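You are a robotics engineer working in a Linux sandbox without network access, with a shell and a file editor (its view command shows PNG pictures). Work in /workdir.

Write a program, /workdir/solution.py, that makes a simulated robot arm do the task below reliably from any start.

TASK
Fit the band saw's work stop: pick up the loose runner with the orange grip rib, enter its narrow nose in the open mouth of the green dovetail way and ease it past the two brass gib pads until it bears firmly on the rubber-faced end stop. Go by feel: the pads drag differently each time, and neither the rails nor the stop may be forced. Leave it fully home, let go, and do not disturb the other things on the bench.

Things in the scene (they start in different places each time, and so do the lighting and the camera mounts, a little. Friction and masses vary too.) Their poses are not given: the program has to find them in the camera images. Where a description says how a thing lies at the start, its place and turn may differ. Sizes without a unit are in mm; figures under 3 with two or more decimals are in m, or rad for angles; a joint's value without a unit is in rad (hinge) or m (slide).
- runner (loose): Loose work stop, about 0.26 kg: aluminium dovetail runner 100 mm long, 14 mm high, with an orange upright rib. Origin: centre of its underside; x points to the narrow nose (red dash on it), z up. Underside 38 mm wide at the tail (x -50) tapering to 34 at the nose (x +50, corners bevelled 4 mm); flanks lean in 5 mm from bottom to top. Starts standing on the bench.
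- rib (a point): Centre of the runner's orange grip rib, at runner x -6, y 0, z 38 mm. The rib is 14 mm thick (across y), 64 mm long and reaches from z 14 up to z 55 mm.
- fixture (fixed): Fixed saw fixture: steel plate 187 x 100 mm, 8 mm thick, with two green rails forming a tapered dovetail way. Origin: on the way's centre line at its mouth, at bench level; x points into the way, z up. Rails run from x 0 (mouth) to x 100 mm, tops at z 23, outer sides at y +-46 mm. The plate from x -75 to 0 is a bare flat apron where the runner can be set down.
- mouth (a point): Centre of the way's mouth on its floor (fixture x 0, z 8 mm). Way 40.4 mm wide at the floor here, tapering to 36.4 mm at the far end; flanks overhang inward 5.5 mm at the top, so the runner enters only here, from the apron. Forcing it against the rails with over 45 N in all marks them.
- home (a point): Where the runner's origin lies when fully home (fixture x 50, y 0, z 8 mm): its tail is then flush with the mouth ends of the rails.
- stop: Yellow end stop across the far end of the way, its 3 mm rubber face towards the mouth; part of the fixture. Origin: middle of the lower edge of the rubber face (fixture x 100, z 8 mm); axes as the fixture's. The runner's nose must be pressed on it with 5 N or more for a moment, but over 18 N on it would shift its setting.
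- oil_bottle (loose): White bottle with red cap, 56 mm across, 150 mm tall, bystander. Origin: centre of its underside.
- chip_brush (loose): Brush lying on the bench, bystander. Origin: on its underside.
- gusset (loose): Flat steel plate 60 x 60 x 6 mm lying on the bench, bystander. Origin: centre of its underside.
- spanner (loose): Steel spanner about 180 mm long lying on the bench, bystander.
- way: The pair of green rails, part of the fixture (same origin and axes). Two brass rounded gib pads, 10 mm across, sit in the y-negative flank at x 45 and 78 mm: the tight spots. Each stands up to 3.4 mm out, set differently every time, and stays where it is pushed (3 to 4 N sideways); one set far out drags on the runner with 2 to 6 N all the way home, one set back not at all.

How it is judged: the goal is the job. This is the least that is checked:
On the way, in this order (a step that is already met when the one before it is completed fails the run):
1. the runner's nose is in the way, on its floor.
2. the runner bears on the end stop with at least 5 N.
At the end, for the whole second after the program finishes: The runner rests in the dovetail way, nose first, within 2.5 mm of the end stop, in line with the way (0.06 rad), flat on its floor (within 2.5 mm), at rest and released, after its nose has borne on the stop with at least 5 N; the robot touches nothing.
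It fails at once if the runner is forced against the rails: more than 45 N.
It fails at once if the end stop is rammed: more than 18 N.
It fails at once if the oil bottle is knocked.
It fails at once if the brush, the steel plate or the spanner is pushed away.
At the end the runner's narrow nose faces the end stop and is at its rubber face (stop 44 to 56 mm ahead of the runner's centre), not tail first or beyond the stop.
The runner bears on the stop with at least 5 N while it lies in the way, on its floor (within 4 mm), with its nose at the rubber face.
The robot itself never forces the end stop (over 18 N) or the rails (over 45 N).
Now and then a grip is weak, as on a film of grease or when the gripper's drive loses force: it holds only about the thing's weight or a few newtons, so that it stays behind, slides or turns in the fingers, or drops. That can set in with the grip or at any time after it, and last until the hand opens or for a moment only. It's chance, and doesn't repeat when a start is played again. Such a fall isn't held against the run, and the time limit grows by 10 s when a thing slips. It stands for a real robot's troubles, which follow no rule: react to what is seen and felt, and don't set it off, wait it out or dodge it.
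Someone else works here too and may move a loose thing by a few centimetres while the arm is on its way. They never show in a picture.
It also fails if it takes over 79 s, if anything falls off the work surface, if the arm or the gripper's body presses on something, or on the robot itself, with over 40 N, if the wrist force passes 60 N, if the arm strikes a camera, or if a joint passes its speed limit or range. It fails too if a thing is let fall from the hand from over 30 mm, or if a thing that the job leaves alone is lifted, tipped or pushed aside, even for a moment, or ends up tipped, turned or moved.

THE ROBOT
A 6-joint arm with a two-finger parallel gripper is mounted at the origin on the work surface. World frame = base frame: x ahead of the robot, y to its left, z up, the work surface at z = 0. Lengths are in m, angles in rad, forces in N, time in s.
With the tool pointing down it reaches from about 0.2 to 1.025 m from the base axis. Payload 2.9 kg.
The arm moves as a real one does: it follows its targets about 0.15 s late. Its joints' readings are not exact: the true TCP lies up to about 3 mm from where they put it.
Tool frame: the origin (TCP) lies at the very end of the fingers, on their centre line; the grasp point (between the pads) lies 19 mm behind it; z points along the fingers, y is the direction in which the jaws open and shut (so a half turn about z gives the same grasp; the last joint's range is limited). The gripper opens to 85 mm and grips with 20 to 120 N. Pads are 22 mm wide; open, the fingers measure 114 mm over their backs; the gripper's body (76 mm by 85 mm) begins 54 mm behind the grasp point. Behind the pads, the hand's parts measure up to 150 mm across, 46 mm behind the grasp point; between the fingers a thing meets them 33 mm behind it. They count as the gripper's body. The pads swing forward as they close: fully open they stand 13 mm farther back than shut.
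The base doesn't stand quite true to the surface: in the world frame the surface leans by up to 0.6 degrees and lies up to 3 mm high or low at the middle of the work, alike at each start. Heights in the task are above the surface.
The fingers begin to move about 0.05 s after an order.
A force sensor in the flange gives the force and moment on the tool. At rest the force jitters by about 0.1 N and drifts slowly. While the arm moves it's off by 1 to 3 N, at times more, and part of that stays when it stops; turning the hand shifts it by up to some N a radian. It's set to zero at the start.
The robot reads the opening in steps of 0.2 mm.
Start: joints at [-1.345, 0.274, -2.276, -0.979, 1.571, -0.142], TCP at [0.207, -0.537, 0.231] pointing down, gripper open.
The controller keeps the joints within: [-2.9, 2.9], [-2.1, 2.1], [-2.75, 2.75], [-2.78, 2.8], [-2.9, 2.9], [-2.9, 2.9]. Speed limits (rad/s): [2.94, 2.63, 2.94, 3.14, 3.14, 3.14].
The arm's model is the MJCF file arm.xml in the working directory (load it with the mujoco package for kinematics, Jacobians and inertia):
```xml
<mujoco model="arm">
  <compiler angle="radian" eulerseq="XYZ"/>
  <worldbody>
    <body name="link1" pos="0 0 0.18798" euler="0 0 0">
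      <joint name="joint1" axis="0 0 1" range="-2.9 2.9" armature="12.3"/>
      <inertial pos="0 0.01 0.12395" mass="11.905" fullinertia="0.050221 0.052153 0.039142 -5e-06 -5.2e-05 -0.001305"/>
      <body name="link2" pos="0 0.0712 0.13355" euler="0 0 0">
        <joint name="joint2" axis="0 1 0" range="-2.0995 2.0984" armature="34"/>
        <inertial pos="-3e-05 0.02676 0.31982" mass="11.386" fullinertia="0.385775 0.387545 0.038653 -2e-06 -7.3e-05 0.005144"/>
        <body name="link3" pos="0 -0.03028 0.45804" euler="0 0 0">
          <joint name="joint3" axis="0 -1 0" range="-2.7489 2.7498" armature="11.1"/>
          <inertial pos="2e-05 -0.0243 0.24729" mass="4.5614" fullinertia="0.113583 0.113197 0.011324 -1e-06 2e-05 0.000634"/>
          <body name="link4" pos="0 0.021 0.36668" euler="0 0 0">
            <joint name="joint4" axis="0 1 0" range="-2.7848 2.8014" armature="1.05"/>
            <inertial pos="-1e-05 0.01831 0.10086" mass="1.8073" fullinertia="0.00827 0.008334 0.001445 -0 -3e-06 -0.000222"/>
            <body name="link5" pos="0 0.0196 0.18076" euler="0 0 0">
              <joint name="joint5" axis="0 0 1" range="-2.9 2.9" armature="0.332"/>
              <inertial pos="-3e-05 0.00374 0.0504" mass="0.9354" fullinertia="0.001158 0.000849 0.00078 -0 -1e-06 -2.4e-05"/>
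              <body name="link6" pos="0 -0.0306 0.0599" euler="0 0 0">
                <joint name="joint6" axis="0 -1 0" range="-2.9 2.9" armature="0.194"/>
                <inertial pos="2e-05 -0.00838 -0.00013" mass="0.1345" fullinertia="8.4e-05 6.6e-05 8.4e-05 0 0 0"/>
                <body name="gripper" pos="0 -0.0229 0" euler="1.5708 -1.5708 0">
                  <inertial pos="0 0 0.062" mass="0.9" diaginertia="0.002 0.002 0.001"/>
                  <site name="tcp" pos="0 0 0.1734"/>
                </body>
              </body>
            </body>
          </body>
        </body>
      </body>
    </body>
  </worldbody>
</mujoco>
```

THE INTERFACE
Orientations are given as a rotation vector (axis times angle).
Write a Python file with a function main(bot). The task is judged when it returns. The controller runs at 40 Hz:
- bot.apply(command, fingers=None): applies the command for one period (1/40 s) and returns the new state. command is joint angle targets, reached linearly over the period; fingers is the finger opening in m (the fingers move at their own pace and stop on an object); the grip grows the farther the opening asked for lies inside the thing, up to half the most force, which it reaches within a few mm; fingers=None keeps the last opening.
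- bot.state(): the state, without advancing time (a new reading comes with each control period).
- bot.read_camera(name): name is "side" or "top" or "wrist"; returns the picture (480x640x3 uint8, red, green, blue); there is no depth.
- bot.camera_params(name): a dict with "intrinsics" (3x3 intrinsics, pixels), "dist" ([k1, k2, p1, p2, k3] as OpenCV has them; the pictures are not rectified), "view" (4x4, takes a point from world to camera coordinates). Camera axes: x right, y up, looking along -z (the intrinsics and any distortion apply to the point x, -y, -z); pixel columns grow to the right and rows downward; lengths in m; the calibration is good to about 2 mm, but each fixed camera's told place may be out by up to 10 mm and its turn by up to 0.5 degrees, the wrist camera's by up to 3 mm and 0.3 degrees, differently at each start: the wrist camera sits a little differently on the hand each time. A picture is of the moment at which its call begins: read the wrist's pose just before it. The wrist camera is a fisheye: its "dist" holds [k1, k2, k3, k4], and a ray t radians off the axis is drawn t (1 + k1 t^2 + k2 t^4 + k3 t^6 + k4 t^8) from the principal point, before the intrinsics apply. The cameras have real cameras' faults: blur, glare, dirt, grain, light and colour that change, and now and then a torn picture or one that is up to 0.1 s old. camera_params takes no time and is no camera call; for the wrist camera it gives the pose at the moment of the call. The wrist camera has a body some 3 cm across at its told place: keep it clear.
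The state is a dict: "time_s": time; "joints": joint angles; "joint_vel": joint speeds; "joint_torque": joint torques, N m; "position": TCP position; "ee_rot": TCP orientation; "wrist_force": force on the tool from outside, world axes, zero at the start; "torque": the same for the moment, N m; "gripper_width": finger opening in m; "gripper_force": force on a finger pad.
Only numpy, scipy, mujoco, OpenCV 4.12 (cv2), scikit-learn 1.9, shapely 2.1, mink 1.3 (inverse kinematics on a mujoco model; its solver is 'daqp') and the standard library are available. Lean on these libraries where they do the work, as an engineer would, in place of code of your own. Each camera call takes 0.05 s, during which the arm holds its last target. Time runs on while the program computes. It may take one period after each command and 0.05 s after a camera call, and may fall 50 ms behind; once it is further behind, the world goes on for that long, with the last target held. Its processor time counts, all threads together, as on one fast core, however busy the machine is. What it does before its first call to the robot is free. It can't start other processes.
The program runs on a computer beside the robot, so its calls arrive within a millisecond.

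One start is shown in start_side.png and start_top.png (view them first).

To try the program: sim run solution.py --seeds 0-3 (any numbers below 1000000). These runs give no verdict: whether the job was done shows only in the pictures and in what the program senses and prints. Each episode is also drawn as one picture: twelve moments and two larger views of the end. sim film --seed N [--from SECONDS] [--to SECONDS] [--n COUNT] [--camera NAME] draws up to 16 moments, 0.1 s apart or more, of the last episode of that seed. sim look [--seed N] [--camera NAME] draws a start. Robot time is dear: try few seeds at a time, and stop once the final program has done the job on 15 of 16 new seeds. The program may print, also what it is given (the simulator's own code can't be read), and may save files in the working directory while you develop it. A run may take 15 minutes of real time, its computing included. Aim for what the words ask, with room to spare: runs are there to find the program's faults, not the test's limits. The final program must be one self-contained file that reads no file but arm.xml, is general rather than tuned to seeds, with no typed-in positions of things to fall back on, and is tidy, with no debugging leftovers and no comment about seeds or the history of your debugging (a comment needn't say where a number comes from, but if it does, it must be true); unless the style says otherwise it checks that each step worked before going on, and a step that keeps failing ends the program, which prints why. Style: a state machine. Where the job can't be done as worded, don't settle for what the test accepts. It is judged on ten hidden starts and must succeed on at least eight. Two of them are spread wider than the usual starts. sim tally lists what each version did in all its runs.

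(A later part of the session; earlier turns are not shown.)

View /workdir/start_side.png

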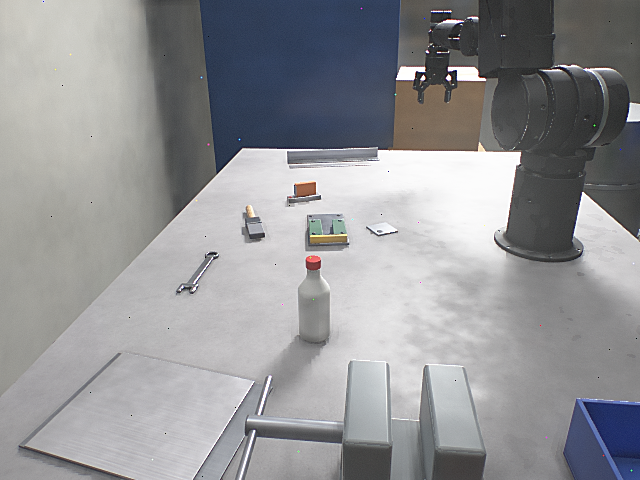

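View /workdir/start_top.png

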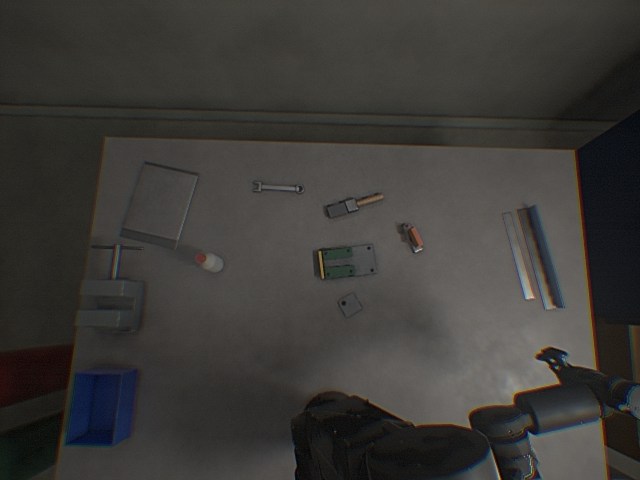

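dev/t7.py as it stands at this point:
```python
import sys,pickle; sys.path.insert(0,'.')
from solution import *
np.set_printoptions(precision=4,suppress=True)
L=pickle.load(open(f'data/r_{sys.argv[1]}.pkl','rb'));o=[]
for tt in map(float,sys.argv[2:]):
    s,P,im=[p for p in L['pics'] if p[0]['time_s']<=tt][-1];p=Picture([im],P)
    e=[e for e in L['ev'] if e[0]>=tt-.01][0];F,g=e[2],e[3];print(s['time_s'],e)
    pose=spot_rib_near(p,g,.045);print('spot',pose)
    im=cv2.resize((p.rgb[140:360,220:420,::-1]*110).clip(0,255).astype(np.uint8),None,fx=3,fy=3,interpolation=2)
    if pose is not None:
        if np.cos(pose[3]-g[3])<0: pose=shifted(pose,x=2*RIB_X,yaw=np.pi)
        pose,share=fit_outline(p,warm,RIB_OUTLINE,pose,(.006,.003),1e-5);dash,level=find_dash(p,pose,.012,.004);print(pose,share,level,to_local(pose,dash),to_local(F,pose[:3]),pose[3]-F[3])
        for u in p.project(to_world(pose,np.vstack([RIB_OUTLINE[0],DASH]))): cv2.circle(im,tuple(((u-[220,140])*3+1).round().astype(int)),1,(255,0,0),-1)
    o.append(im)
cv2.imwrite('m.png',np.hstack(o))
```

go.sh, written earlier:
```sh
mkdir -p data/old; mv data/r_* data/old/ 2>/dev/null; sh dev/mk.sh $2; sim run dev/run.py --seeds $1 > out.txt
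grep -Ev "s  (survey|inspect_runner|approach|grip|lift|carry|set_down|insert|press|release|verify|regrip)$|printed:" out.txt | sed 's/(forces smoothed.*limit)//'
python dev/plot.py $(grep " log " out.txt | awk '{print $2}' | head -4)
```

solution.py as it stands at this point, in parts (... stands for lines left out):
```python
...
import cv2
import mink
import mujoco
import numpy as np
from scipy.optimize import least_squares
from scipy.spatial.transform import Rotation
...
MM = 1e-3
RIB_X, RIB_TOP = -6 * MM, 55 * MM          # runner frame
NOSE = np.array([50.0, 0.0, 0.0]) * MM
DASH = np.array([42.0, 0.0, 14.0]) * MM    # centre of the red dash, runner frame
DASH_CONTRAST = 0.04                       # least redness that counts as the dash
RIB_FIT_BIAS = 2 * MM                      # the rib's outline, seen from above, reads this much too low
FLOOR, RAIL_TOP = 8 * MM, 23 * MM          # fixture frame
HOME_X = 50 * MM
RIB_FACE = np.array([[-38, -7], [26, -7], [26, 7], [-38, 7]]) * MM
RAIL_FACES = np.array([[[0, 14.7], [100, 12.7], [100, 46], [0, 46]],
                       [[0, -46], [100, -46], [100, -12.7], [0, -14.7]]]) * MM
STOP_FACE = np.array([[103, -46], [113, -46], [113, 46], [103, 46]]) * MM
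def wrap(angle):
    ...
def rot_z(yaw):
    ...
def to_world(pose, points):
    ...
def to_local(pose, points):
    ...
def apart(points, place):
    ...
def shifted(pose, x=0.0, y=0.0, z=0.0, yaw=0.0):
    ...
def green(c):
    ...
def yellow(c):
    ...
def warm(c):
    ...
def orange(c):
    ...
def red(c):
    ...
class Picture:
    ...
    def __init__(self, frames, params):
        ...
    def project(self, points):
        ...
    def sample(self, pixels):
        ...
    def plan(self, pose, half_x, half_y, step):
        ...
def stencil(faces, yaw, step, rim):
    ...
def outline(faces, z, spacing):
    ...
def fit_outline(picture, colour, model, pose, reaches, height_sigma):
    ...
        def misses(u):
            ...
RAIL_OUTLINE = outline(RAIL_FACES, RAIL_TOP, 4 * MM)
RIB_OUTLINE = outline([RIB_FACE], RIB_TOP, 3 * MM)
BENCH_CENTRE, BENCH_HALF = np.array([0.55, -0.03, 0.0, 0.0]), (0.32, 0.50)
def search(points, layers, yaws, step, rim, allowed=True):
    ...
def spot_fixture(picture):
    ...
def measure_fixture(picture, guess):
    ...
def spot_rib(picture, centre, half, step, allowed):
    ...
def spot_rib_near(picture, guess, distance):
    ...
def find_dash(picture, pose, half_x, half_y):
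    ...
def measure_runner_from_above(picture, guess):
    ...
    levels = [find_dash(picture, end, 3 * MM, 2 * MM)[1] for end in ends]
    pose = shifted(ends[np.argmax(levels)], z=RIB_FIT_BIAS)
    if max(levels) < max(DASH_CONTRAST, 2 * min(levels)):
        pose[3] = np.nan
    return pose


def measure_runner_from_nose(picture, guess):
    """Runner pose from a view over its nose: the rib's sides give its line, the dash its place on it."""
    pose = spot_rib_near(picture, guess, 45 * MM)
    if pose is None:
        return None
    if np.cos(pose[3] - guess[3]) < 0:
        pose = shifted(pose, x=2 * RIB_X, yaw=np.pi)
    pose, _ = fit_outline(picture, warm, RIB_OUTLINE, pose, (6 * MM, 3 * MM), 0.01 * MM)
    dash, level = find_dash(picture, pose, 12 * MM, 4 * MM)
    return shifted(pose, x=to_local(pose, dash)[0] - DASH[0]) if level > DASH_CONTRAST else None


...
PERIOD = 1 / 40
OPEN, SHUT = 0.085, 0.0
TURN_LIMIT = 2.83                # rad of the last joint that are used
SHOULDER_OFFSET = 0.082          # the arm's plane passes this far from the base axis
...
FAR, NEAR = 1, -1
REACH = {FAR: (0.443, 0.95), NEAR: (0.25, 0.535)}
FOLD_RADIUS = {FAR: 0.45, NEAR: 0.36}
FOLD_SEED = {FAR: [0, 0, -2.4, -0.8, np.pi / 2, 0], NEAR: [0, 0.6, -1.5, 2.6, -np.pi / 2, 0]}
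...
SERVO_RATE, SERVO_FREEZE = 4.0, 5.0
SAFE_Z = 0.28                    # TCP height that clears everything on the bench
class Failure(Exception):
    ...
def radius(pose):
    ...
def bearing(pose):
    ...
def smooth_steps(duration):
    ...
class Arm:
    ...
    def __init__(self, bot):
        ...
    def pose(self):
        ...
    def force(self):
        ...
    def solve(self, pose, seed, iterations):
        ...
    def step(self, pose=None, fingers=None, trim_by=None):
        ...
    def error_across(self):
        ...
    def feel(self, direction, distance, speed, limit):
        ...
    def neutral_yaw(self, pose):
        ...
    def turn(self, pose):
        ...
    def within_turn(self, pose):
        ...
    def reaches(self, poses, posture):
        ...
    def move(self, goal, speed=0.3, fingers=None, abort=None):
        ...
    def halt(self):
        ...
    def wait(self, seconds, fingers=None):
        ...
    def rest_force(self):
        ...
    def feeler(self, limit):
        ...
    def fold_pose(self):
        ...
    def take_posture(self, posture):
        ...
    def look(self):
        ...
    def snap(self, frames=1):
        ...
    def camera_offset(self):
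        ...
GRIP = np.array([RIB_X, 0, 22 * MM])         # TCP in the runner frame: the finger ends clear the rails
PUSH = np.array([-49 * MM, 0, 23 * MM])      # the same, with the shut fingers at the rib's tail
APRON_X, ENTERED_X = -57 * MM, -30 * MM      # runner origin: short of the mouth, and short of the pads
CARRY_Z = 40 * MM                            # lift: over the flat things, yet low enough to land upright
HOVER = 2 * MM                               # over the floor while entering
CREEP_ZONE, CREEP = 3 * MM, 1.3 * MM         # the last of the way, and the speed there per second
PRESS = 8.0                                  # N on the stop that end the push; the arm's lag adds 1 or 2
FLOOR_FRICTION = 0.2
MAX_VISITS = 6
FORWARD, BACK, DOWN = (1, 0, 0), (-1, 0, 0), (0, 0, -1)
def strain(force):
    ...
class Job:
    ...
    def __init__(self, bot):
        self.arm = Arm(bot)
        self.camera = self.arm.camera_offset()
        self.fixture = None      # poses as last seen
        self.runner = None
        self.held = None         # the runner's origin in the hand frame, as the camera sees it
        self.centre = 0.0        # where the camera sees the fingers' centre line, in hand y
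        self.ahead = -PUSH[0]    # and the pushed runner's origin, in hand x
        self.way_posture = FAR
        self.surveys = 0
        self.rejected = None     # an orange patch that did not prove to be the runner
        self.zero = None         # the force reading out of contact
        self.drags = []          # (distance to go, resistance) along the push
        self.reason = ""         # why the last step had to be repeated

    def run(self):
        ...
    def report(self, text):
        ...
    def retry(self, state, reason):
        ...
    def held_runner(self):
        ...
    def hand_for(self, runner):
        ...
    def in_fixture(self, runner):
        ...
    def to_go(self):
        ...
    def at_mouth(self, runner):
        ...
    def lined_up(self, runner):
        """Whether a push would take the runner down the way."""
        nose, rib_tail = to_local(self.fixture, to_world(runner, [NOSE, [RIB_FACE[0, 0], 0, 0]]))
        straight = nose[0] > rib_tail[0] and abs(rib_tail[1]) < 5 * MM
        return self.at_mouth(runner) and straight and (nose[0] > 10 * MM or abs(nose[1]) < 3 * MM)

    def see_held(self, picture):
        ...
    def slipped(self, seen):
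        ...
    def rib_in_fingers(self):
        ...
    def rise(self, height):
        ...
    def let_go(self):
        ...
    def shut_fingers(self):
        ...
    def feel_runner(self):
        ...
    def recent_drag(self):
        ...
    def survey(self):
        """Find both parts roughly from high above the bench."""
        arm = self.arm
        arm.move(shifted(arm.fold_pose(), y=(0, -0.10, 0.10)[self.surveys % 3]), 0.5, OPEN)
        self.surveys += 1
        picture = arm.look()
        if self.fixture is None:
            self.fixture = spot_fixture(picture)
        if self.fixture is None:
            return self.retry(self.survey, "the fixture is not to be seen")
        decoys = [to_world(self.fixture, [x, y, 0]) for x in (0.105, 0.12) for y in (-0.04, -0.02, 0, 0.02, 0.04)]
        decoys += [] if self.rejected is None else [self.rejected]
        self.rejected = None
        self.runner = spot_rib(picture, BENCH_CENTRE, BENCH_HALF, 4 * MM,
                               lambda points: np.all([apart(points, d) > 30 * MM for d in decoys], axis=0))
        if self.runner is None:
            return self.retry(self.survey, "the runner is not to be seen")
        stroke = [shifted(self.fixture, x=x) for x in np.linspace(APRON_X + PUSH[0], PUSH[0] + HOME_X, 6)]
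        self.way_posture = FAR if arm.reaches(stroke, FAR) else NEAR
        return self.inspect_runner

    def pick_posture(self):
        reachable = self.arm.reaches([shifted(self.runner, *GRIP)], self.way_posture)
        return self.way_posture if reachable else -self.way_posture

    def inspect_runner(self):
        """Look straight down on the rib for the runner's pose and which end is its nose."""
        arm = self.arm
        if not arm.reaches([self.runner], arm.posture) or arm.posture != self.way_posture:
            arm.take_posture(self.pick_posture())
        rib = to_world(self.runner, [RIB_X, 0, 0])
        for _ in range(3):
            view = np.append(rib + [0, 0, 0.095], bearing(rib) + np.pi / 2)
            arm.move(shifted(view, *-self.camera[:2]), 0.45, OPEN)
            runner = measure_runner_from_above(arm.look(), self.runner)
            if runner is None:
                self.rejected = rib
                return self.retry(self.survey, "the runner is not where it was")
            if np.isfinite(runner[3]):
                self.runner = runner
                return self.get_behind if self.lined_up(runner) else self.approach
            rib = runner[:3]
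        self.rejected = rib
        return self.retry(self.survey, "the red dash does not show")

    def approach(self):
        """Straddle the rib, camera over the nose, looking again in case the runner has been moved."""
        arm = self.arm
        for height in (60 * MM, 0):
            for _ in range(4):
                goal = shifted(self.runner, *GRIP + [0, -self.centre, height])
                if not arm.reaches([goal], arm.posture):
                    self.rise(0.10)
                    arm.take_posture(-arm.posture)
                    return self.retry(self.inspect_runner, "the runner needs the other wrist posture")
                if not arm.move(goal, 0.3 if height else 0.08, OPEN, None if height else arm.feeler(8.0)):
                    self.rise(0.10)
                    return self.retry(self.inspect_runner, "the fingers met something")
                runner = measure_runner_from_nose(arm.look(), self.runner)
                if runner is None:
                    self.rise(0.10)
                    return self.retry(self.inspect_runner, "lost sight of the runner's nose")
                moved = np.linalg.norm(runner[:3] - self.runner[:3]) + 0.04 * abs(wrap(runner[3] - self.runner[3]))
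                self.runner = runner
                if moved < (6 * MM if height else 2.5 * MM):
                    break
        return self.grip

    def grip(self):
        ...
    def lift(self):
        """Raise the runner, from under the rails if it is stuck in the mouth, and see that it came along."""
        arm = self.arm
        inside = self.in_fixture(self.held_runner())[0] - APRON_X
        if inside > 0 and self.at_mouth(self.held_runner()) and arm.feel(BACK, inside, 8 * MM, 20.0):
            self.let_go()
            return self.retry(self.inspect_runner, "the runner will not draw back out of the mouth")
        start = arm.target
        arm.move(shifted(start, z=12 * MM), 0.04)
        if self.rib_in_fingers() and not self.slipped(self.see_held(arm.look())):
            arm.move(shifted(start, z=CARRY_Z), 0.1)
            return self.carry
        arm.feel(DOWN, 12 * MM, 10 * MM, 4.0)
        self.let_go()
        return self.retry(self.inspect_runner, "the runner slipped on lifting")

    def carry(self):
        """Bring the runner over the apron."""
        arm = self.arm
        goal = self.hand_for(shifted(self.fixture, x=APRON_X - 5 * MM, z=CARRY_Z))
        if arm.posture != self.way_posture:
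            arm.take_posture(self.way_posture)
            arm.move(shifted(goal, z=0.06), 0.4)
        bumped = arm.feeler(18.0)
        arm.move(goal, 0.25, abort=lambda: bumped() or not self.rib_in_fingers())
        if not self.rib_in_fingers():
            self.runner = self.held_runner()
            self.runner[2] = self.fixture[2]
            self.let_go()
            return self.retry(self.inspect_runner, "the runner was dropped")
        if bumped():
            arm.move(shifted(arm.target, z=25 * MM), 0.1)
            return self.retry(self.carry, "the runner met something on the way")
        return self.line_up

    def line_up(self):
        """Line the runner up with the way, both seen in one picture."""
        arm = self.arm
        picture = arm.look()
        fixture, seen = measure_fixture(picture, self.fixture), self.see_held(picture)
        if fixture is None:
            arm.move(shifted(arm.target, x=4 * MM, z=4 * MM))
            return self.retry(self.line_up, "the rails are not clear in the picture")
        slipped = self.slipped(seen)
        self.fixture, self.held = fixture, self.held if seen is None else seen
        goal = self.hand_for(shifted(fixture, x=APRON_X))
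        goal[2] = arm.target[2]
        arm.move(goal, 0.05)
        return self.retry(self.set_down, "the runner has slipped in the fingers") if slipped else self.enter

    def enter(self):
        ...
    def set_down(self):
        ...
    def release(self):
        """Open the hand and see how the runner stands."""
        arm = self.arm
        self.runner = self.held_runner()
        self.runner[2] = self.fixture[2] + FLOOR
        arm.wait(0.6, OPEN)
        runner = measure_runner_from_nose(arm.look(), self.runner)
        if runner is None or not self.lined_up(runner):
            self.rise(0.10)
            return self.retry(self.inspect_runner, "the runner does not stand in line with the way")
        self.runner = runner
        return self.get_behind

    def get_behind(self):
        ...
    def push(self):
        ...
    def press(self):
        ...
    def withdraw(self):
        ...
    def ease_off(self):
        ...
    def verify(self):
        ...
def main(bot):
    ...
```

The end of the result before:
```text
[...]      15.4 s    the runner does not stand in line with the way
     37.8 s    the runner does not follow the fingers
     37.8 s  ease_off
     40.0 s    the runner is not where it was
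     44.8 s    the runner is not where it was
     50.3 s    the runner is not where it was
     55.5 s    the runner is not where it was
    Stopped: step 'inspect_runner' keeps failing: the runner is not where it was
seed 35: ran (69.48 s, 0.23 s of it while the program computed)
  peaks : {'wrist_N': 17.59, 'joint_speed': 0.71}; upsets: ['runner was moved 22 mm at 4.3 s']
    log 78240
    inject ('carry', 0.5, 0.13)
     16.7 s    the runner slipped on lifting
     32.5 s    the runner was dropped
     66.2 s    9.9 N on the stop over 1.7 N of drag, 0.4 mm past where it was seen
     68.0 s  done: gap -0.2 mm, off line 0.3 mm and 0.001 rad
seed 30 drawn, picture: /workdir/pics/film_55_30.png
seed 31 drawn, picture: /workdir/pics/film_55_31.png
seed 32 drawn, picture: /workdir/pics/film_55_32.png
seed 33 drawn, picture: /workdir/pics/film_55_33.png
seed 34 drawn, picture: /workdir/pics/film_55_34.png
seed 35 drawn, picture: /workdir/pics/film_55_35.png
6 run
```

```bash
cd /workdir; sed -n '/^seed 32/,/^seed 33/p;/^seed 34: /,/^seed 30 dr/p' out.txt; python dev/t7.py 79536 13.8 15.4 16.9 37 40
```

View /workdir/pics/film_55_34.png

View /workdir/m.png

```text
seed 32: ran (71.02 s, 0.24 s of it while the program computed)
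  peaks (forces smoothed over 0.04 s; joint_speed as a share of its limit): {'wrist_N': 15.23, 'joint_speed': 0.63}
  printed:
    log 99216
      0.0 s  survey
    inject ('lift', 0.2, 1.0)
      2.4 s  inspect_runner
      5.1 s  approach
     10.5 s  grip
     11.5 s  lift
     14.2 s    the runner slipped on lifting
     14.2 s  inspect_runner
     17.6 s  approach
     23.1 s  grip
     24.1 s  lift
     28.3 s    the runner slipped on lifting
     28.3 s  inspect_runner
     31.9 s  approach
     37.4 s  grip
     38.3 s  lift
     40.3 s  carry
     43.3 s  line_up
     44.2 s  enter
     51.3 s  set_down
     52.2 s  release
     52.9 s  get_behind
     55.1 s  push
     64.3 s  press
     67.8 s    9.0 N on the stop over 5.0 N of drag, 0.5 mm past where it was seen
     69.2 s  verify
     69.5 s  done: gap -0.2 mm, off line 0.6 mm and 0.003 rad
seed 33: ran (50.47 s, 0.22 s of it while the program computed)
seed 34: ran (59.37 s, 0.24 s of it while the program computed)
  peaks (forces smoothed over 0.04 s; joint_speed as a share of its limit): {'wrist_N': 7.29, 'joint_speed': 0.62}
  printed:
    log 79536
      0.0 s  survey
    inject ('line_up', 0.05, 0.14)
      2.4 s  inspect_runner
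      5.2 s  approach
      8.6 s  grip
      9.5 s  lift
     11.4 s  carry
     13.1 s  line_up
     13.8 s    the runner has slipped in the fingers
     13.8 s  set_down
     13.9 s  release
     15.4 s    the runner does not stand in line with the way
     15.4 s  inspect_runner
     16.8 s  approach
     19.9 s  grip
     20.8 s  lift
     22.8 s  carry
     23.3 s  line_up
     24.2 s  enter
     31.2 s  set_down
     31.7 s  release
     32.4 s  get_behind
     34.6 s  push
     37.8 s    the runner does not follow the fingers
     37.8 s  ease_off
     39.2 s  inspect_runner
     40.0 s    the runner is not where it was
     40.0 s  survey
     42.4 s  inspect_runner
     44.8 s    the runner is not where it was
     44.8 s  survey
     47.5 s  inspect_runner
     50.3 s    the runner is not where it was
     50.3 s  survey
     52.9 s  inspect_runner
     55.5 s    the runner is not where it was
     55.5 s  survey
    Stopped: step 'inspect_runner' keeps failing: the runner is not where it was
seed 35: ran (69.48 s, 0.23 s of it while the program computed)
  peaks (forces smoothed over 0.04 s; joint_speed as a share of its limit): {'wrist_N': 17.59, 'joint_speed': 0.71}; upsets: ['runner was moved 22 mm at 4.3 s']
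  printed:
    log 78240
      0.0 s  survey
    inject ('carry', 0.5, 0.13)
      2.4 s  inspect_runner
      8.4 s  approach
     11.4 s  grip
     12.4 s  lift
     16.7 s    the runner slipped on lifting
     16.7 s  inspect_runner
     24.7 s  approach
     27.8 s  grip
     28.7 s  lift
     30.6 s  carry
     32.5 s    the runner was dropped
     32.5 s  inspect_runner
     33.7 s  approach
     37.1 s  grip
     38.0 s  lift
     40.0 s  carry
     42.3 s  line_up
     43.0 s  enter
     50.2 s  set_down
     50.5 s  release
     51.2 s  get_behind
     53.4 s  push
     62.9 s  press
     66.2 s    9.9 N on the stop over 1.7 N of drag, 0.4 mm past where it was seen
     67.6 s  verify
     68.0 s  done: gap -0.2 mm, off line 0.3 mm and 0.001 rad
seed 30 drawn, picture: /workdir/pics/film_55_30.png
seed 32 drawn, picture: /workdir/pics/film_55_32.png
seed 33 drawn, picture: /workdir/pics/film_55_33.png
13.225 (13.85, '  the runner has slipped in the fingers', array([0.48  , 0.0486, 0.0019, 1.6738]), array([ 0.4875, -0.199 ,  0.0043,  1.8233]), array([ 0.0096,  0.0001, -0.0224]))
spot None
14.625 (15.4, '  the runner does not stand in line with the way', array([0.48  , 0.0486, 0.0019, 1.6738]), array([ 0.4848, -0.0079,  0.0099,  1.6731]), array([ 0.0096,  0.0001, -0.0224]))
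spot [ 0.4854 -0.0269  0.0099  1.7453]
[ 0.487  -0.0314  0.0099  1.7626] 0.0 0.45047867 [ 0.0443 -0.0014  0.014 ] [-0.0802  0.0012  0.008 ] 0.08882661940810621
16.75 (19.875, 'grip', array([0.48  , 0.0486, 0.0019, 1.6738]), array([ 0.4869, -0.0301,  0.003 ,  1.7546]), array([ 0.0096,  0.0001, -0.0224]))
spot [ 0.4859 -0.0311  0.003   1.7453]
[ 0.4868 -0.0324  0.003   1.7565] 1.0 0.5725332 [ 0.0498 -0.0009  0.014 ] [-0.0812  0.0015  0.0011] 0.0826573660596075
36.95 (37.75, '  the runner does not follow the fingers', array([0.48  , 0.0484, 0.0019, 1.6729]), array([0.483 , 0.0171, 0.0099, 1.6734]), array([ 0.0526,  0.0005, -0.023 ]))
spot [0.4795 0.0261 0.0099 1.7453]
[0.4809 0.0235 0.0099 1.6729] 0.0 0.49495164 [ 0.0533 -0.0001  0.014 ] [-0.0249  0.0016  0.008 ] 1.330040690694645e-05
40.0 (40.0, '  the runner is not where it was', array([0.48  , 0.0484, 0.0019, 1.6729]), array([0.481 , 0.041 , 0.0099, 1.6727]), array([ 0.0526,  0.0005, -0.023 ]))
spot [0.5036 0.0479 0.0099 1.7453]
[0.4976 0.0463 0.0099 1.7989] 0.5714285714285714 0.0 [ 0.0279 -0.0084  0.014 ] [-0.0039 -0.0173  0.008 ] 0.12594837061158937
```

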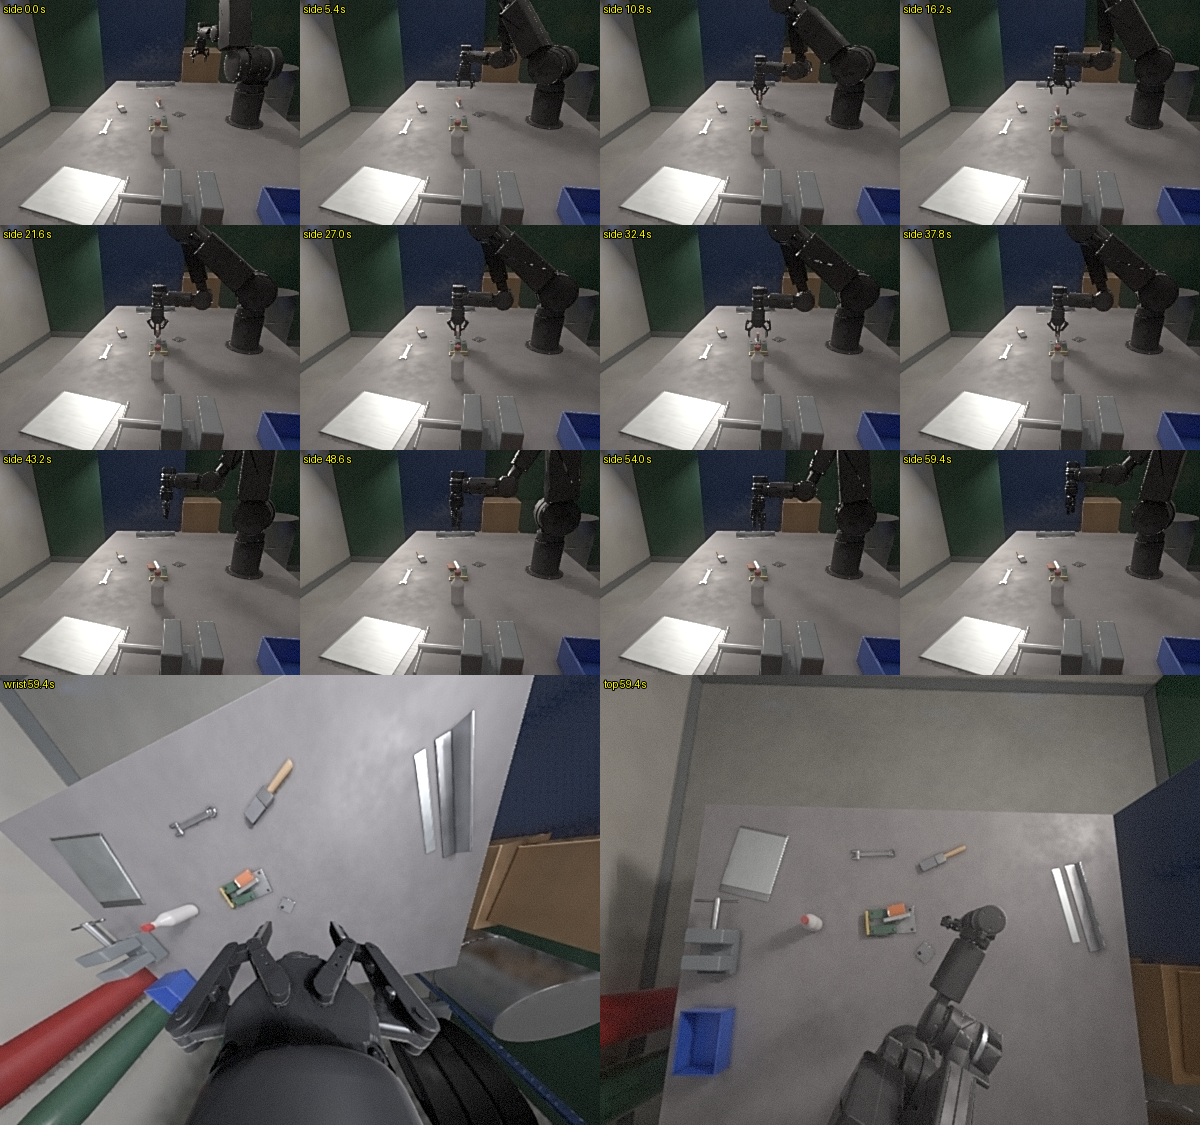

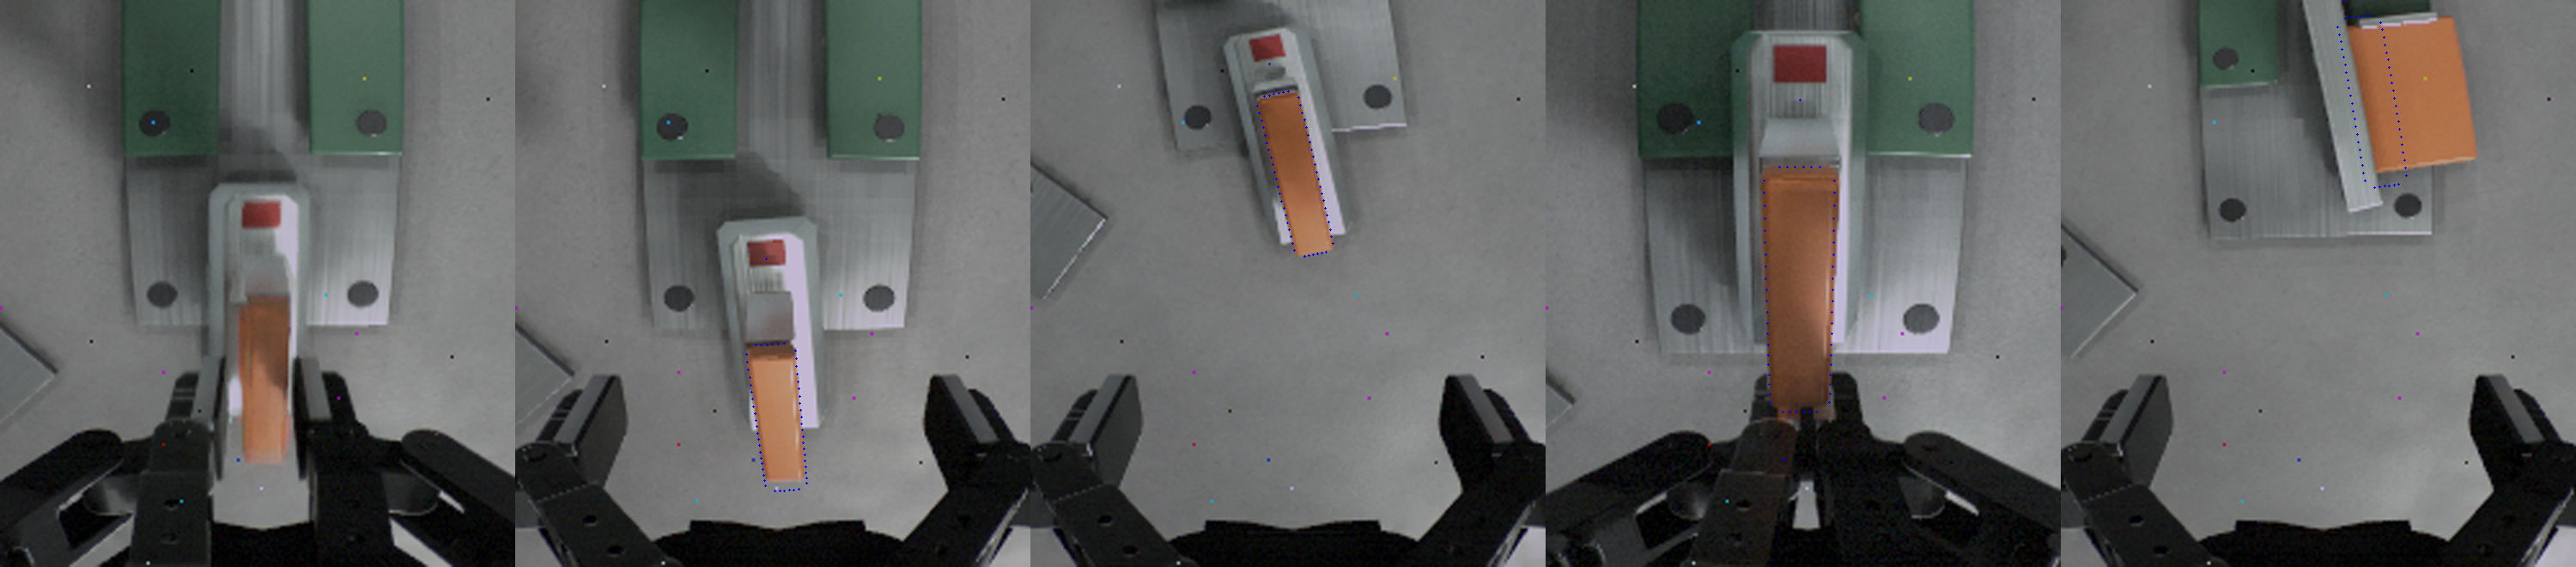

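```bash
cd /workdir; cat > dev/t10.py <<'E'
import sys,pickle,glob; sys.path.insert(0,'.')
from solution import *
for f in sorted(glob.glob('data/r_*')+glob.glob('data/old/r_*')):
    L=pickle.load(open(f,'rb'));o=[]
    if not any(e[1]=='line_up' for e in L['ev']): continue
    for s,P,im in L['pics']:
        i=[i for i,e in enumerate(L['ev']) if e[0]<=s['time_s']-.01][-1];e=L['ev'][i]
        if e[1]=='release':
            F=e[2];x=Rotation.from_rotvec(s['ee_rot']).apply([1,0,0]);g=shifted(np.append(s['position'],np.arctan2(x[1],x[0])),*e[4]);g[2]=F[2]+FLOOR
            p=Picture([im],P);r=spot_rib_near(p,g,.045)
            if np.cos(r[3]-g[3])<0:r=shifted(r,x=2*RIB_X,yaw=np.pi)
            r,sh=fit_outline(p,warm,RIB_OUTLINE,r,(.006,.003),1e-5);d,l=find_dash(p,r,.012,.004);o.append('%.1fs share %.2f dash %.1f'%(s['time_s'],sh,to_local(r,d)[0]*1e3))
    print(f[-9:],o)
E
python dev/t10.py
```

```text
07592.pkl ['22.6s share 1.00 dash 42.5']
38016.pkl ['28.4s share 0.00 dash 39.0']
45568.pkl ['25.0s share 0.83 dash 42.2']
48832.pkl ['24.0s share 0.50 dash 41.8']
55070.pkl ['26.4s share 1.00 dash 41.0']
65872.pkl ['31.2s share 0.17 dash 41.3']
71888.pkl ['28.2s share 1.00 dash 41.2']
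78816.pkl ['29.5s share 0.67 dash 40.6']
22592.pkl ['32.5s share 1.00 dash 39.0']
33408.pkl ['34.3s share 0.67 dash 41.1']
71808.pkl ['33.0s share 0.95 dash 42.7']
78240.pkl ['51.2s share 0.50 dash 41.6']
79536.pkl ['14.6s share 0.00 dash 44.3', '32.4s share 0.00 dash 48.5']
99216.pkl ['52.9s share 0.00 dash 39.4']
```

```bash
cd /workdir; python - <<'E'
s=open('solution.py').read()
def rep(a,b):
    global s
    assert s.count(a)==1,(s.count(a),a)
    s=s.replace(a,b)
def between(a,b,new):
    global s
    i=s.index(a);j=s.index(b,i) if b else len(s);s=s[:i]+new+s[j:]
between("def measure_runner_from_nose","    pose = spot_rib_near(picture, guess, 45",'''def measure_runner_from_nose(picture, guess, lean=12 * MM):
    """Runner pose from a view over its nose: the rib gives its line, the dash its place on that line.

    A runner that is not level shows the dash away from its place by the rib; lean is the most allowed.
    """
''')
rep('''    return shifted(pose, x=to_local(pose, dash)[0] - DASH[0]) if level > DASH_CONTRAST else None''','''    offset = to_local(pose, dash)[0] - DASH[0]
    return shifted(pose, x=offset) if level > DASH_CONTRAST and abs(offset) < lean else None''')
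rep('''        runner = measure_runner_from_nose(arm.look(), self.runner)
        if runner is None or not self.lined_up''','''        runner = measure_runner_from_nose(arm.look(), self.runner, lean=5 * MM)
        if runner is None or not self.lined_up''')
rep("straight = nose[0] > rib_tail[0] and abs(rib_tail[1]) < 5 * MM","straight = nose[0] > rib_tail[0] and abs(rib_tail[1]) < 5 * MM and nose[2] < FLOOR + 4.5 * MM")
rep('''            view = np.append(rib + [0, 0, 0.095], bearing(rib) + np.pi / 2)
            arm.move(shifted(view, *-self.camera[:2]), 0.45, OPEN)
''','''            straight, sideways = (shifted(np.append(rib + [0, 0, 0.095], yaw), *-self.camera[:2])
                                  for yaw in (arm.target[3], bearing(rib) + np.pi / 2))
            usable = arm.reaches([straight], arm.posture) and abs(arm.turn(straight)) < TURN_LIMIT
            arm.move(straight if usable else sideways, 0.45, OPEN)
''')
rep('''        if not arm.reaches([self.runner], arm.posture) or arm.posture != self.way_posture:
            arm.take_posture(self.pick_posture())
''','''        arm.take_posture(self.way_posture if arm.reaches([self.runner], self.way_posture) else -self.way_posture)
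''')
between("    def pick_posture","    def inspect_runner","")
rep('''        return self.retry(self.inspect_runner, "the runner slipped on lifting")''','''        return self.retry(self.approach, "the runner slipped on lifting")''')
rep('''        arm = self.arm
        goal = self.hand_for(shifted(self.fixture, x=APRON_X - 5''','''        arm = self.arm
        self.carries += 1
        goal = self.hand_for(shifted(self.fixture, x=APRON_X - 5''')
rep("        self.surveys = 0\n","        self.surveys = self.carries = 0\n")
between("        if not self.rib_in_fingers():\n            self.runner = self.held_runner()","        if bumped():",'''        if not self.rib_in_fingers():
            return self.dropped
''')
rep('''    def line_up(self):''','''    def dropped(self):
        self.runner = self.held_runner()
        self.runner[2] = self.fixture[2]
        self.let_go()
        return self.retry(self.inspect_runner, "the runner fell from the fingers")

    def line_up(self):''')
rep('''        picture = arm.look()
        fixture, seen =''','''        picture = arm.look()
        if not self.rib_in_fingers():
            return self.dropped
        fixture, seen =''')
rep('''        return self.retry(self.set_down, "the runner has slipped in the fingers") if slipped else self.enter
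''','''        if slipped:
            return self.retry(self.set_down, "the runner has slipped in the fingers")
        # After a mishap the runner may have been taken up askew: stand it on the apron and push it in.
        return self.enter if self.carries == 1 else self.set_down
''')
open('solution.py','w').write(s)
E
sed -n '/^class Job/,$p' solution.py; sh dev/go.sh 32,34,35,36,37,38 dev/inj.py
```

```text
class Job:
    """The state machine: each state is a method that returns the next one."""

    def __init__(self, bot):
        self.arm = Arm(bot)
        self.camera = self.arm.camera_offset()
        self.fixture = None      # poses as last seen
        self.runner = None
        self.held = None         # the runner's origin in the hand frame, as the camera sees it
        self.centre = 0.0        # where the camera sees the fingers' centre line, in hand y
        self.ahead = -PUSH[0]    # and the pushed runner's origin, in hand x
        self.way_posture = FAR
        self.surveys = self.carries = 0
        self.rejected = None     # an orange patch that did not prove to be the runner
        self.zero = None         # the force reading out of contact
        self.drags = []          # (distance to go, resistance) along the push
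        self.reason = ""         # why the last step had to be repeated

    def run(self):
        state, visits = self.survey, {}
        while state is not None:
            name = state.__name__
            visits[name] = visits.get(name, 0) + 1
            if visits[name] > MAX_VISITS:
                raise Failure(f"step '{name}' keeps failing: {self.reason}")
            self.report(name)
            state = state()

    def report(self, text):
        print(f"{self.arm.state['time_s']:5.1f} s  {text}")

    def retry(self, state, reason):
        self.reason = reason
        self.report(f"  {reason}")
        return state

    # -- what is where
    def held_runner(self):
        return shifted(self.arm.pose, *self.held)

    def hand_for(self, runner):
        return shifted(runner, *-self.held)

    def in_fixture(self, runner):
        return np.append(to_local(self.fixture, runner[:3]), wrap(runner[3] - self.fixture[3]))

    def to_go(self):
        return HOME_X - self.in_fixture(self.held_runner())[0]

    def at_mouth(self, runner):
        """Whether the runner stands on the fixture's floor with its nose at the mouth or in the way."""
        x, y, z = to_local(self.fixture, to_world(runner, NOSE))
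        return -12 * MM < x < 110 * MM and abs(y) < 12 * MM and z < FLOOR + 8 * MM

    def lined_up(self, runner):
        """Whether a push would take the runner down the way."""
        nose, rib_tail = to_local(self.fixture, to_world(runner, [NOSE, [RIB_FACE[0, 0], 0, 0]]))
        straight = nose[0] > rib_tail[0] and abs(rib_tail[1]) < 5 * MM and nose[2] < FLOOR + 4.5 * MM
        return self.at_mouth(runner) and straight and (nose[0] > 10 * MM or abs(nose[1]) < 3 * MM)

    def see_held(self, picture):
        """Where the dash puts the runner's origin in the hand frame, or None if it does not show."""
        dash, level = find_dash(picture, self.held_runner(), 14 * MM, 6 * MM)
        return to_local(self.arm.pose, dash) - DASH if level > DASH_CONTRAST else None

    def slipped(self, seen):
        return seen is None or np.linalg.norm(seen - self.held) > 2 * MM

    def rib_in_fingers(self):
        return abs(self.arm.state["gripper_width"] - 14 * MM) < 3.5 * MM

    # -- shared motions
    def rise(self, height):
        if self.arm.target[2] < height:
            self.arm.move(shifted(self.arm.target, z=height - self.arm.target[2]), 0.2, OPEN)

    def let_go(self):
        self.arm.wait(0.6, OPEN)
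        self.rise(0.10)

    def shut_fingers(self):
        widths = []
        while len(widths) < 12 or (np.ptp(widths[-8:]) > 0.3 * MM and len(widths) < 80):
            self.arm.step(fingers=SHUT)
            widths.append(self.arm.state["gripper_width"])

    def feel_runner(self):
        """Force on the fingers in the fixture's axes, and the way's resistance; logs the latter."""
        force = (self.arm.force - self.zero) @ rot_z(self.fixture[3])
        resistance = -force[0] - FLOOR_FRICTION * max(force[2], 0.0)
        if not self.drags or self.to_go() < self.drags[-1][0]:
            self.drags.append((self.to_go(), resistance))
        return force, resistance

    def recent_drag(self):
        """The resistance just behind the furthest place reached, so without that of the stop."""
        places, values = np.array(self.drags).T
        behind = values[places > places[-1] + 0.7 * MM]
        return np.median(behind[-16:]) if len(behind) else 0.0

    # -- states
    def survey(self):
        """Find both parts roughly from high above the bench."""
        arm = self.arm
        arm.move(shifted(arm.fold_pose(), y=(0, -0.10, 0.10)[self.surveys % 3]), 0.5, OPEN)
        self.surveys += 1
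        picture = arm.look()
        if self.fixture is None:
            self.fixture = spot_fixture(picture)
        if self.fixture is None:
            return self.retry(self.survey, "the fixture is not to be seen")
        decoys = [to_world(self.fixture, [x, y, 0]) for x in (0.105, 0.12) for y in (-0.04, -0.02, 0, 0.02, 0.04)]
        decoys += [] if self.rejected is None else [self.rejected]
        self.rejected = None
        self.runner = spot_rib(picture, BENCH_CENTRE, BENCH_HALF, 4 * MM,
                               lambda points: np.all([apart(points, d) > 30 * MM for d in decoys], axis=0))
        if self.runner is None:
            return self.retry(self.survey, "the runner is not to be seen")
        stroke = [shifted(self.fixture, x=x) for x in np.linspace(APRON_X + PUSH[0], PUSH[0] + HOME_X, 6)]
        self.way_posture = FAR if arm.reaches(stroke, FAR) else NEAR
        return self.inspect_runner

    def inspect_runner(self):
        """Look straight down on the rib for the runner's pose and which end is its nose."""
        arm = self.arm
        arm.take_posture(self.way_posture if arm.reaches([self.runner], self.way_posture) else -self.way_posture)
        rib = to_world(self.runner, [RIB_X, 0, 0])
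        for _ in range(3):
            straight, sideways = (shifted(np.append(rib + [0, 0, 0.095], yaw), *-self.camera[:2])
                                  for yaw in (arm.target[3], bearing(rib) + np.pi / 2))
            usable = arm.reaches([straight], arm.posture) and abs(arm.turn(straight)) < TURN_LIMIT
            arm.move(straight if usable else sideways, 0.45, OPEN)
            runner = measure_runner_from_above(arm.look(), self.runner)
            if runner is None:
                self.rejected = rib
                return self.retry(self.survey, "the runner is not where it was")
            if np.isfinite(runner[3]):
                self.runner = runner
                return self.get_behind if self.lined_up(runner) else self.approach
            rib = runner[:3]
        self.rejected = rib
        return self.retry(self.survey, "the red dash does not show")

    def approach(self):
        """Straddle the rib, camera over the nose, looking again in case the runner has been moved."""
        arm = self.arm
        for height in (60 * MM, 0):
            for _ in range(4):
                goal = shifted(self.runner, *GRIP + [0, -self.centre, height])
                if not arm.reaches([goal], arm.posture):
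                    self.rise(0.10)
                    arm.take_posture(-arm.posture)
                    return self.retry(self.inspect_runner, "the runner needs the other wrist posture")
                if not arm.move(goal, 0.3 if height else 0.08, OPEN, None if height else arm.feeler(8.0)):
                    self.rise(0.10)
                    return self.retry(self.inspect_runner, "the fingers met something")
                runner = measure_runner_from_nose(arm.look(), self.runner)
                if runner is None:
                    self.rise(0.10)
                    return self.retry(self.inspect_runner, "lost sight of the runner's nose")
                moved = np.linalg.norm(runner[:3] - self.runner[:3]) + 0.04 * abs(wrap(runner[3] - self.runner[3]))
                self.runner = runner
                if moved < (6 * MM if height else 2.5 * MM):
                    break
        return self.grip

    def grip(self):
        arm = self.arm
        self.held = to_local(arm.pose, self.runner[:3])
        self.shut_fingers()
        seen = self.see_held(arm.look()) if self.rib_in_fingers() else None
        if seen is None or np.any(np.abs(seen + GRIP)[:2] > [9 * MM, 6 * MM]):
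            self.let_go()
            return self.retry(self.inspect_runner, "the fingers did not close on the middle of the rib")
        self.held, self.centre = seen, seen[1]
        return self.lift

    def lift(self):
        """Raise the runner, from under the rails if it is stuck in the mouth, and see that it came along."""
        arm = self.arm
        inside = self.in_fixture(self.held_runner())[0] - APRON_X
        if inside > 0 and self.at_mouth(self.held_runner()) and arm.feel(BACK, inside, 8 * MM, 20.0):
            self.let_go()
            return self.retry(self.inspect_runner, "the runner will not draw back out of the mouth")
        start = arm.target
        arm.move(shifted(start, z=12 * MM), 0.04)
        if self.rib_in_fingers() and not self.slipped(self.see_held(arm.look())):
            arm.move(shifted(start, z=CARRY_Z), 0.1)
            return self.carry
        arm.feel(DOWN, 12 * MM, 10 * MM, 4.0)
        self.let_go()
        return self.retry(self.approach, "the runner slipped on lifting")

    def carry(self):
        """Bring the runner over the apron."""
        arm = self.arm
        self.carries += 1
        goal = self.hand_for(shifted(self.fixture, x=APRON_X - 5 * MM, z=CARRY_Z))
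        if arm.posture != self.way_posture:
            arm.take_posture(self.way_posture)
            arm.move(shifted(goal, z=0.06), 0.4)
        bumped = arm.feeler(18.0)
        arm.move(goal, 0.25, abort=lambda: bumped() or not self.rib_in_fingers())
        if not self.rib_in_fingers():
            return self.dropped
        if bumped():
            arm.move(shifted(arm.target, z=25 * MM), 0.1)
            return self.retry(self.carry, "the runner met something on the way")
        return self.line_up

    def dropped(self):
        self.runner = self.held_runner()
        self.runner[2] = self.fixture[2]
        self.let_go()
        return self.retry(self.inspect_runner, "the runner fell from the fingers")

    def line_up(self):
        """Line the runner up with the way, both seen in one picture."""
        arm = self.arm
        picture = arm.look()
        if not self.rib_in_fingers():
            return self.dropped
        fixture, seen = measure_fixture(picture, self.fixture), self.see_held(picture)
        if fixture is None:
            arm.move(shifted(arm.target, x=4 * MM, z=4 * MM))
            return self.retry(self.line_up, "the rails are not clear in the picture")
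        slipped = self.slipped(seen)
        self.fixture, self.held = fixture, self.held if seen is None else seen
        goal = self.hand_for(shifted(fixture, x=APRON_X))
        goal[2] = arm.target[2]
        arm.move(goal, 0.05)
        if slipped:
            return self.retry(self.set_down, "the runner has slipped in the fingers")
        # After a mishap the runner may have been taken up askew: stand it on the apron and push it in.
        return self.enter if self.carries == 1 else self.set_down

    def enter(self):
        """Lower the runner to just over the apron and feed its nose into the mouth."""
        arm = self.arm
        height = self.in_fixture(self.held_runner())[2] - FLOOR
        if arm.feel(DOWN, height - HOVER, 10 * MM, 4.0):
            return self.retry(self.release, "the runner touched down early")
        if self.slipped(self.see_held(arm.snap(3))):
            return self.retry(self.set_down, "the runner has slipped in the fingers")
        if arm.feel(FORWARD, ENTERED_X - APRON_X, 8 * MM, 4.5):
            return self.retry(self.release, "the runner touched on entering")
        return self.set_down

    def set_down(self):
        """Lower the runner until it is felt to stand."""
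        arm = self.arm
        height = self.in_fixture(self.held_runner())[2] - FLOOR
        if not arm.feel(DOWN, height + 4 * MM, np.clip(height, 3 * MM, 9 * MM), 3.5):
            self.report("  the floor was not felt")
        return self.release

    def release(self):
        """Open the hand and see how the runner stands."""
        arm = self.arm
        self.runner = self.held_runner()
        self.runner[2] = self.fixture[2] + FLOOR
        arm.wait(0.6, OPEN)
        runner = measure_runner_from_nose(arm.look(), self.runner, lean=5 * MM)
        if runner is None or not self.lined_up(runner):
            self.rise(0.10)
            return self.retry(self.inspect_runner, "the runner does not stand in line with the way")
        self.runner = runner
        return self.get_behind

    def get_behind(self):
        """Bring the shut fingers behind the rib."""
        arm = self.arm
        if arm.posture != self.way_posture:
            arm.take_posture(self.way_posture)
        x = self.in_fixture(self.runner)[0]
        self.held = np.array([self.ahead, self.centre, -PUSH[2]])
        goal = self.hand_for(shifted(self.fixture, x=x - 7 * MM, z=FLOOR))
        if arm.target[2] > goal[2] + 20 * MM:
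            arm.move(shifted(goal, z=50 * MM), 0.3, OPEN)
        clear = arm.move(goal, 0.12, OPEN, arm.feeler(8.0))
        if clear:
            self.shut_fingers()
        if not clear or arm.state["gripper_width"] > 5 * MM:
            self.let_go()
            return self.retry(self.inspect_runner, "the fingers met something behind the rib")
        self.zero = arm.rest_force()
        return self.push

    def push(self):
        """Ease the runner past the gib pads, slower the harder it goes, keeping the dash in sight."""
        arm = self.arm
        speed = load = 0.0
        periods = lost = 0
        while self.to_go() > CREEP_ZONE:
            left = self.to_go()
            top = min(8 * MM if left > 75 * MM else 13 * MM, CREEP + 0.8 * (left - CREEP_ZONE))
            speed = min(speed + 0.5 * MM, max(CREEP, top * np.interp(load, [0.5, 0.9], [1, 0])))
            force, resistance = self.feel_runner()
            if left < 10 * MM and resistance > self.recent_drag() + 4.0:
                break
            load = strain(force)
            if load > 1:
                return self.retry(self.ease_off, "the runner binds")
            loaded = np.linalg.norm(force) > SERVO_FREEZE
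            arm.step(shifted(arm.target, x=speed * PERIOD), trim_by=arm.error_across() if loaded else None)
            periods += 1
            if periods % 30 == 0 and periods >= 60 and left > 10 * MM:
                seen = self.see_held(arm.snap())
                lost = lost + 1 if seen is None or abs(seen[0] + PUSH[0]) > 7 * MM else 0
                if lost > 1:
                    return self.retry(self.ease_off, "the runner does not follow the fingers")
                if not lost:
                    self.held[0] = self.ahead = self.ahead + 0.6 * (seen[0] - self.ahead)
        return self.press

    def press(self):
        """Creep up to the stop and bear on it with PRESS newtons over the drag of the pads."""
        arm = self.arm
        firm = 0
        while firm < 14:
            force, resistance = self.feel_runner()
            drag = self.recent_drag()
            on_stop = resistance - drag
            if strain(force * [0, 1, 1]) > 1:
                return self.retry(self.ease_off, "the runner binds")
            if self.to_go() < -4 * MM:
                return self.retry(self.ease_off, "the stop was not felt")
            enough = np.interp(drag, [7.0, 9.0], [PRESS, PRESS - 1.5])
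            firm = firm + 1 if on_stop > (enough - 1.0 if firm else enough) else 0
            stride = 0.0 if firm else CREEP * PERIOD
            pose = shifted(arm.target, x=stride)
            if on_stop > 2.5:
                # The base joint alone does the pressing: a joint that breaks free would jolt the stop.
                turn = stride / (radius(pose) * np.sin(pose[3] - bearing(pose)))
                pose = np.append(rot_z(turn) @ arm.target[:3], arm.target[3] + turn)
            arm.step(pose, trim_by=0.0 if np.linalg.norm(force) > SERVO_FREEZE else None)
        self.report(f"  {on_stop:.1f} N on the stop over {drag:.1f} N of drag, "
                    f"{-self.to_go() / MM:.1f} mm past where it was seen")
        self.withdraw()
        return self.verify

    def withdraw(self):
        """Take the fingers off the rib, back and then up."""
        self.runner = self.held_runner()
        self.runner[2] = self.fixture[2] + FLOOR
        self.arm.move(shifted(self.arm.target, x=-10 * MM), 0.04)
        self.rise(0.085)

    def ease_off(self):
        """Take the load off the runner before another go."""
        self.withdraw()
        return self.inspect_runner

    def verify(self):
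        """See from above that the runner is home."""
        picture = self.arm.look()
        fixture = measure_fixture(picture, self.fixture)
        runner = measure_runner_from_nose(picture, self.runner)
        if fixture is None or runner is None:
            self.arm.move(shifted(self.arm.target, x=-8 * MM, z=5 * MM))
            return self.retry(self.verify, "the result is not clear in the picture")
        self.fixture, self.runner = fixture, runner
        x, y, _, yaw = self.in_fixture(runner)
        if HOME_X - x > 2 * MM or abs(yaw) > 0.05:
            return self.retry(self.get_behind, f"the runner is {(HOME_X - x) / MM:.1f} mm short of home")
        self.report(f"done: gap {(HOME_X - x) / MM:.1f} mm, off line {y / MM:.1f} mm and {yaw:.3f} rad")
        return None


def main(bot):
    try:
        Job(bot).run()
    except Failure as failure:
        print(f"Stopped: {failure}")
seed 32: ran (48.93 s, 0.23 s of it while the program computed)
  peaks : {'wrist_N': 16.85, 'joint_speed': 0.63}
    log 99216
    inject ('lift', 0.2, 1.0)
     12.7 s    the runner slipped on lifting
     45.7 s    9.0 N on the stop over 5.1 N of drag, 0.5 mm past where it was seen
     47.4 s  done: gap 0.1 mm, off line 0.1 mm and 0.012 rad
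seed 34: ran (66.49 s, 0.24 s of it while the program computed)
  peaks : {'wrist_N': 12.04, 'joint_speed': 0.62}
    log 79536
    inject ('line_up', 0.05, 0.14)
     14.5 s    the runner slipped on lifting
     22.2 s    the runner slipped on lifting
     29.6 s  dropped
     31.0 s    the runner fell from the fingers
     44.2 s    the floor was not felt
     62.9 s    9.9 N on the stop over 2.5 N of drag, 0.5 mm past where it was seen
     65.0 s  done: gap -0.4 mm, off line 0.9 mm and -0.002 rad
seed 35: ran (51.14 s, 0.24 s of it while the program computed)
  peaks : {'wrist_N': 17.95, 'joint_speed': 0.71}; upsets: ['runner was moved 22 mm at 4.3 s']
    log 78240
    inject ('carry', 0.5, 0.13)
     23.3 s  dropped
     23.9 s    the runner fell from the fingers
     27.3 s    the red dash does not show
     35.7 s    the runner is not where it was
     39.3 s    the runner is not where it was
     43.4 s    the runner is not where it was
     47.8 s    the runner is not where it was
    Stopped: step 'inspect_runner' keeps failing: the runner is not where it was
seed 36: ran (60.83 s, 0.23 s of it while the program computed)
  peaks : {'wrist_N': 29.75, 'joint_speed': 0.71}
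    log 95816
    inject ('line_up', 0.05, 0.14)
     24.4 s    the runner touched down early
     25.9 s    the runner does not stand in line with the way
     57.7 s    8.7 N on the stop over 1.7 N of drag, 0.1 mm past where it was seen
     59.3 s  done: gap 0.0 mm, off line 0.5 mm and 0.010 rad
seed 37: ran (50.54 s, 0.17 s of it while the program computed)
  peaks : {'wrist_N': 14.83, 'joint_speed': 0.63}
    log 48928
    inject ('carry', 0.9, 0.3)
     12.6 s  dropped
     13.9 s    the runner fell from the fingers
     47.4 s    11.1 N on the stop over 1.8 N of drag, 0.2 mm past where it was seen
     49.1 s  done: gap -0.0 mm, off line 0.8 mm and 0.005 rad
seed 38: ran (50.35 s, 0.17 s of it while the program computed)
  peaks : {'wrist_N': 13.17, 'joint_speed': 0.36}; upsets: ['runner was moved 34 mm at 3.6 s']
    log 11088
    inject ('carry', 1.4, 0.3)
     12.8 s  dropped
     14.0 s    the runner fell from the fingers
     46.9 s    9.6 N on the stop over 1.4 N of drag, 0.8 mm past where it was seen
     48.9 s  done: gap -0.3 mm, off line 0.4 mm and 0.002 rad
seed 32 drawn, picture: /workdir/pics/film_61_32.png
seed 34 drawn, picture: /workdir/pics/film_61_34.png
seed 35 drawn, picture: /workdir/pics/film_61_35.png
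seed 36 drawn, picture: /workdir/pics/film_61_36.png
seed 37 drawn, picture: /workdir/pics/film_61_37.png
seed 38 drawn, picture: /workdir/pics/film_61_38.png
6 run
Traceback (most recent call last):
  File "/workdir/dev/plot.py", line 8, in <module>
    t0=[e for e in L['ev'] if e[1]=='line_up'][-1][0]+1
       ~~~~~~~~~~~~~~~~~~~~~~~~~~~~~~~~~~~~~~~^^^^
IndexError: list index out of range
```

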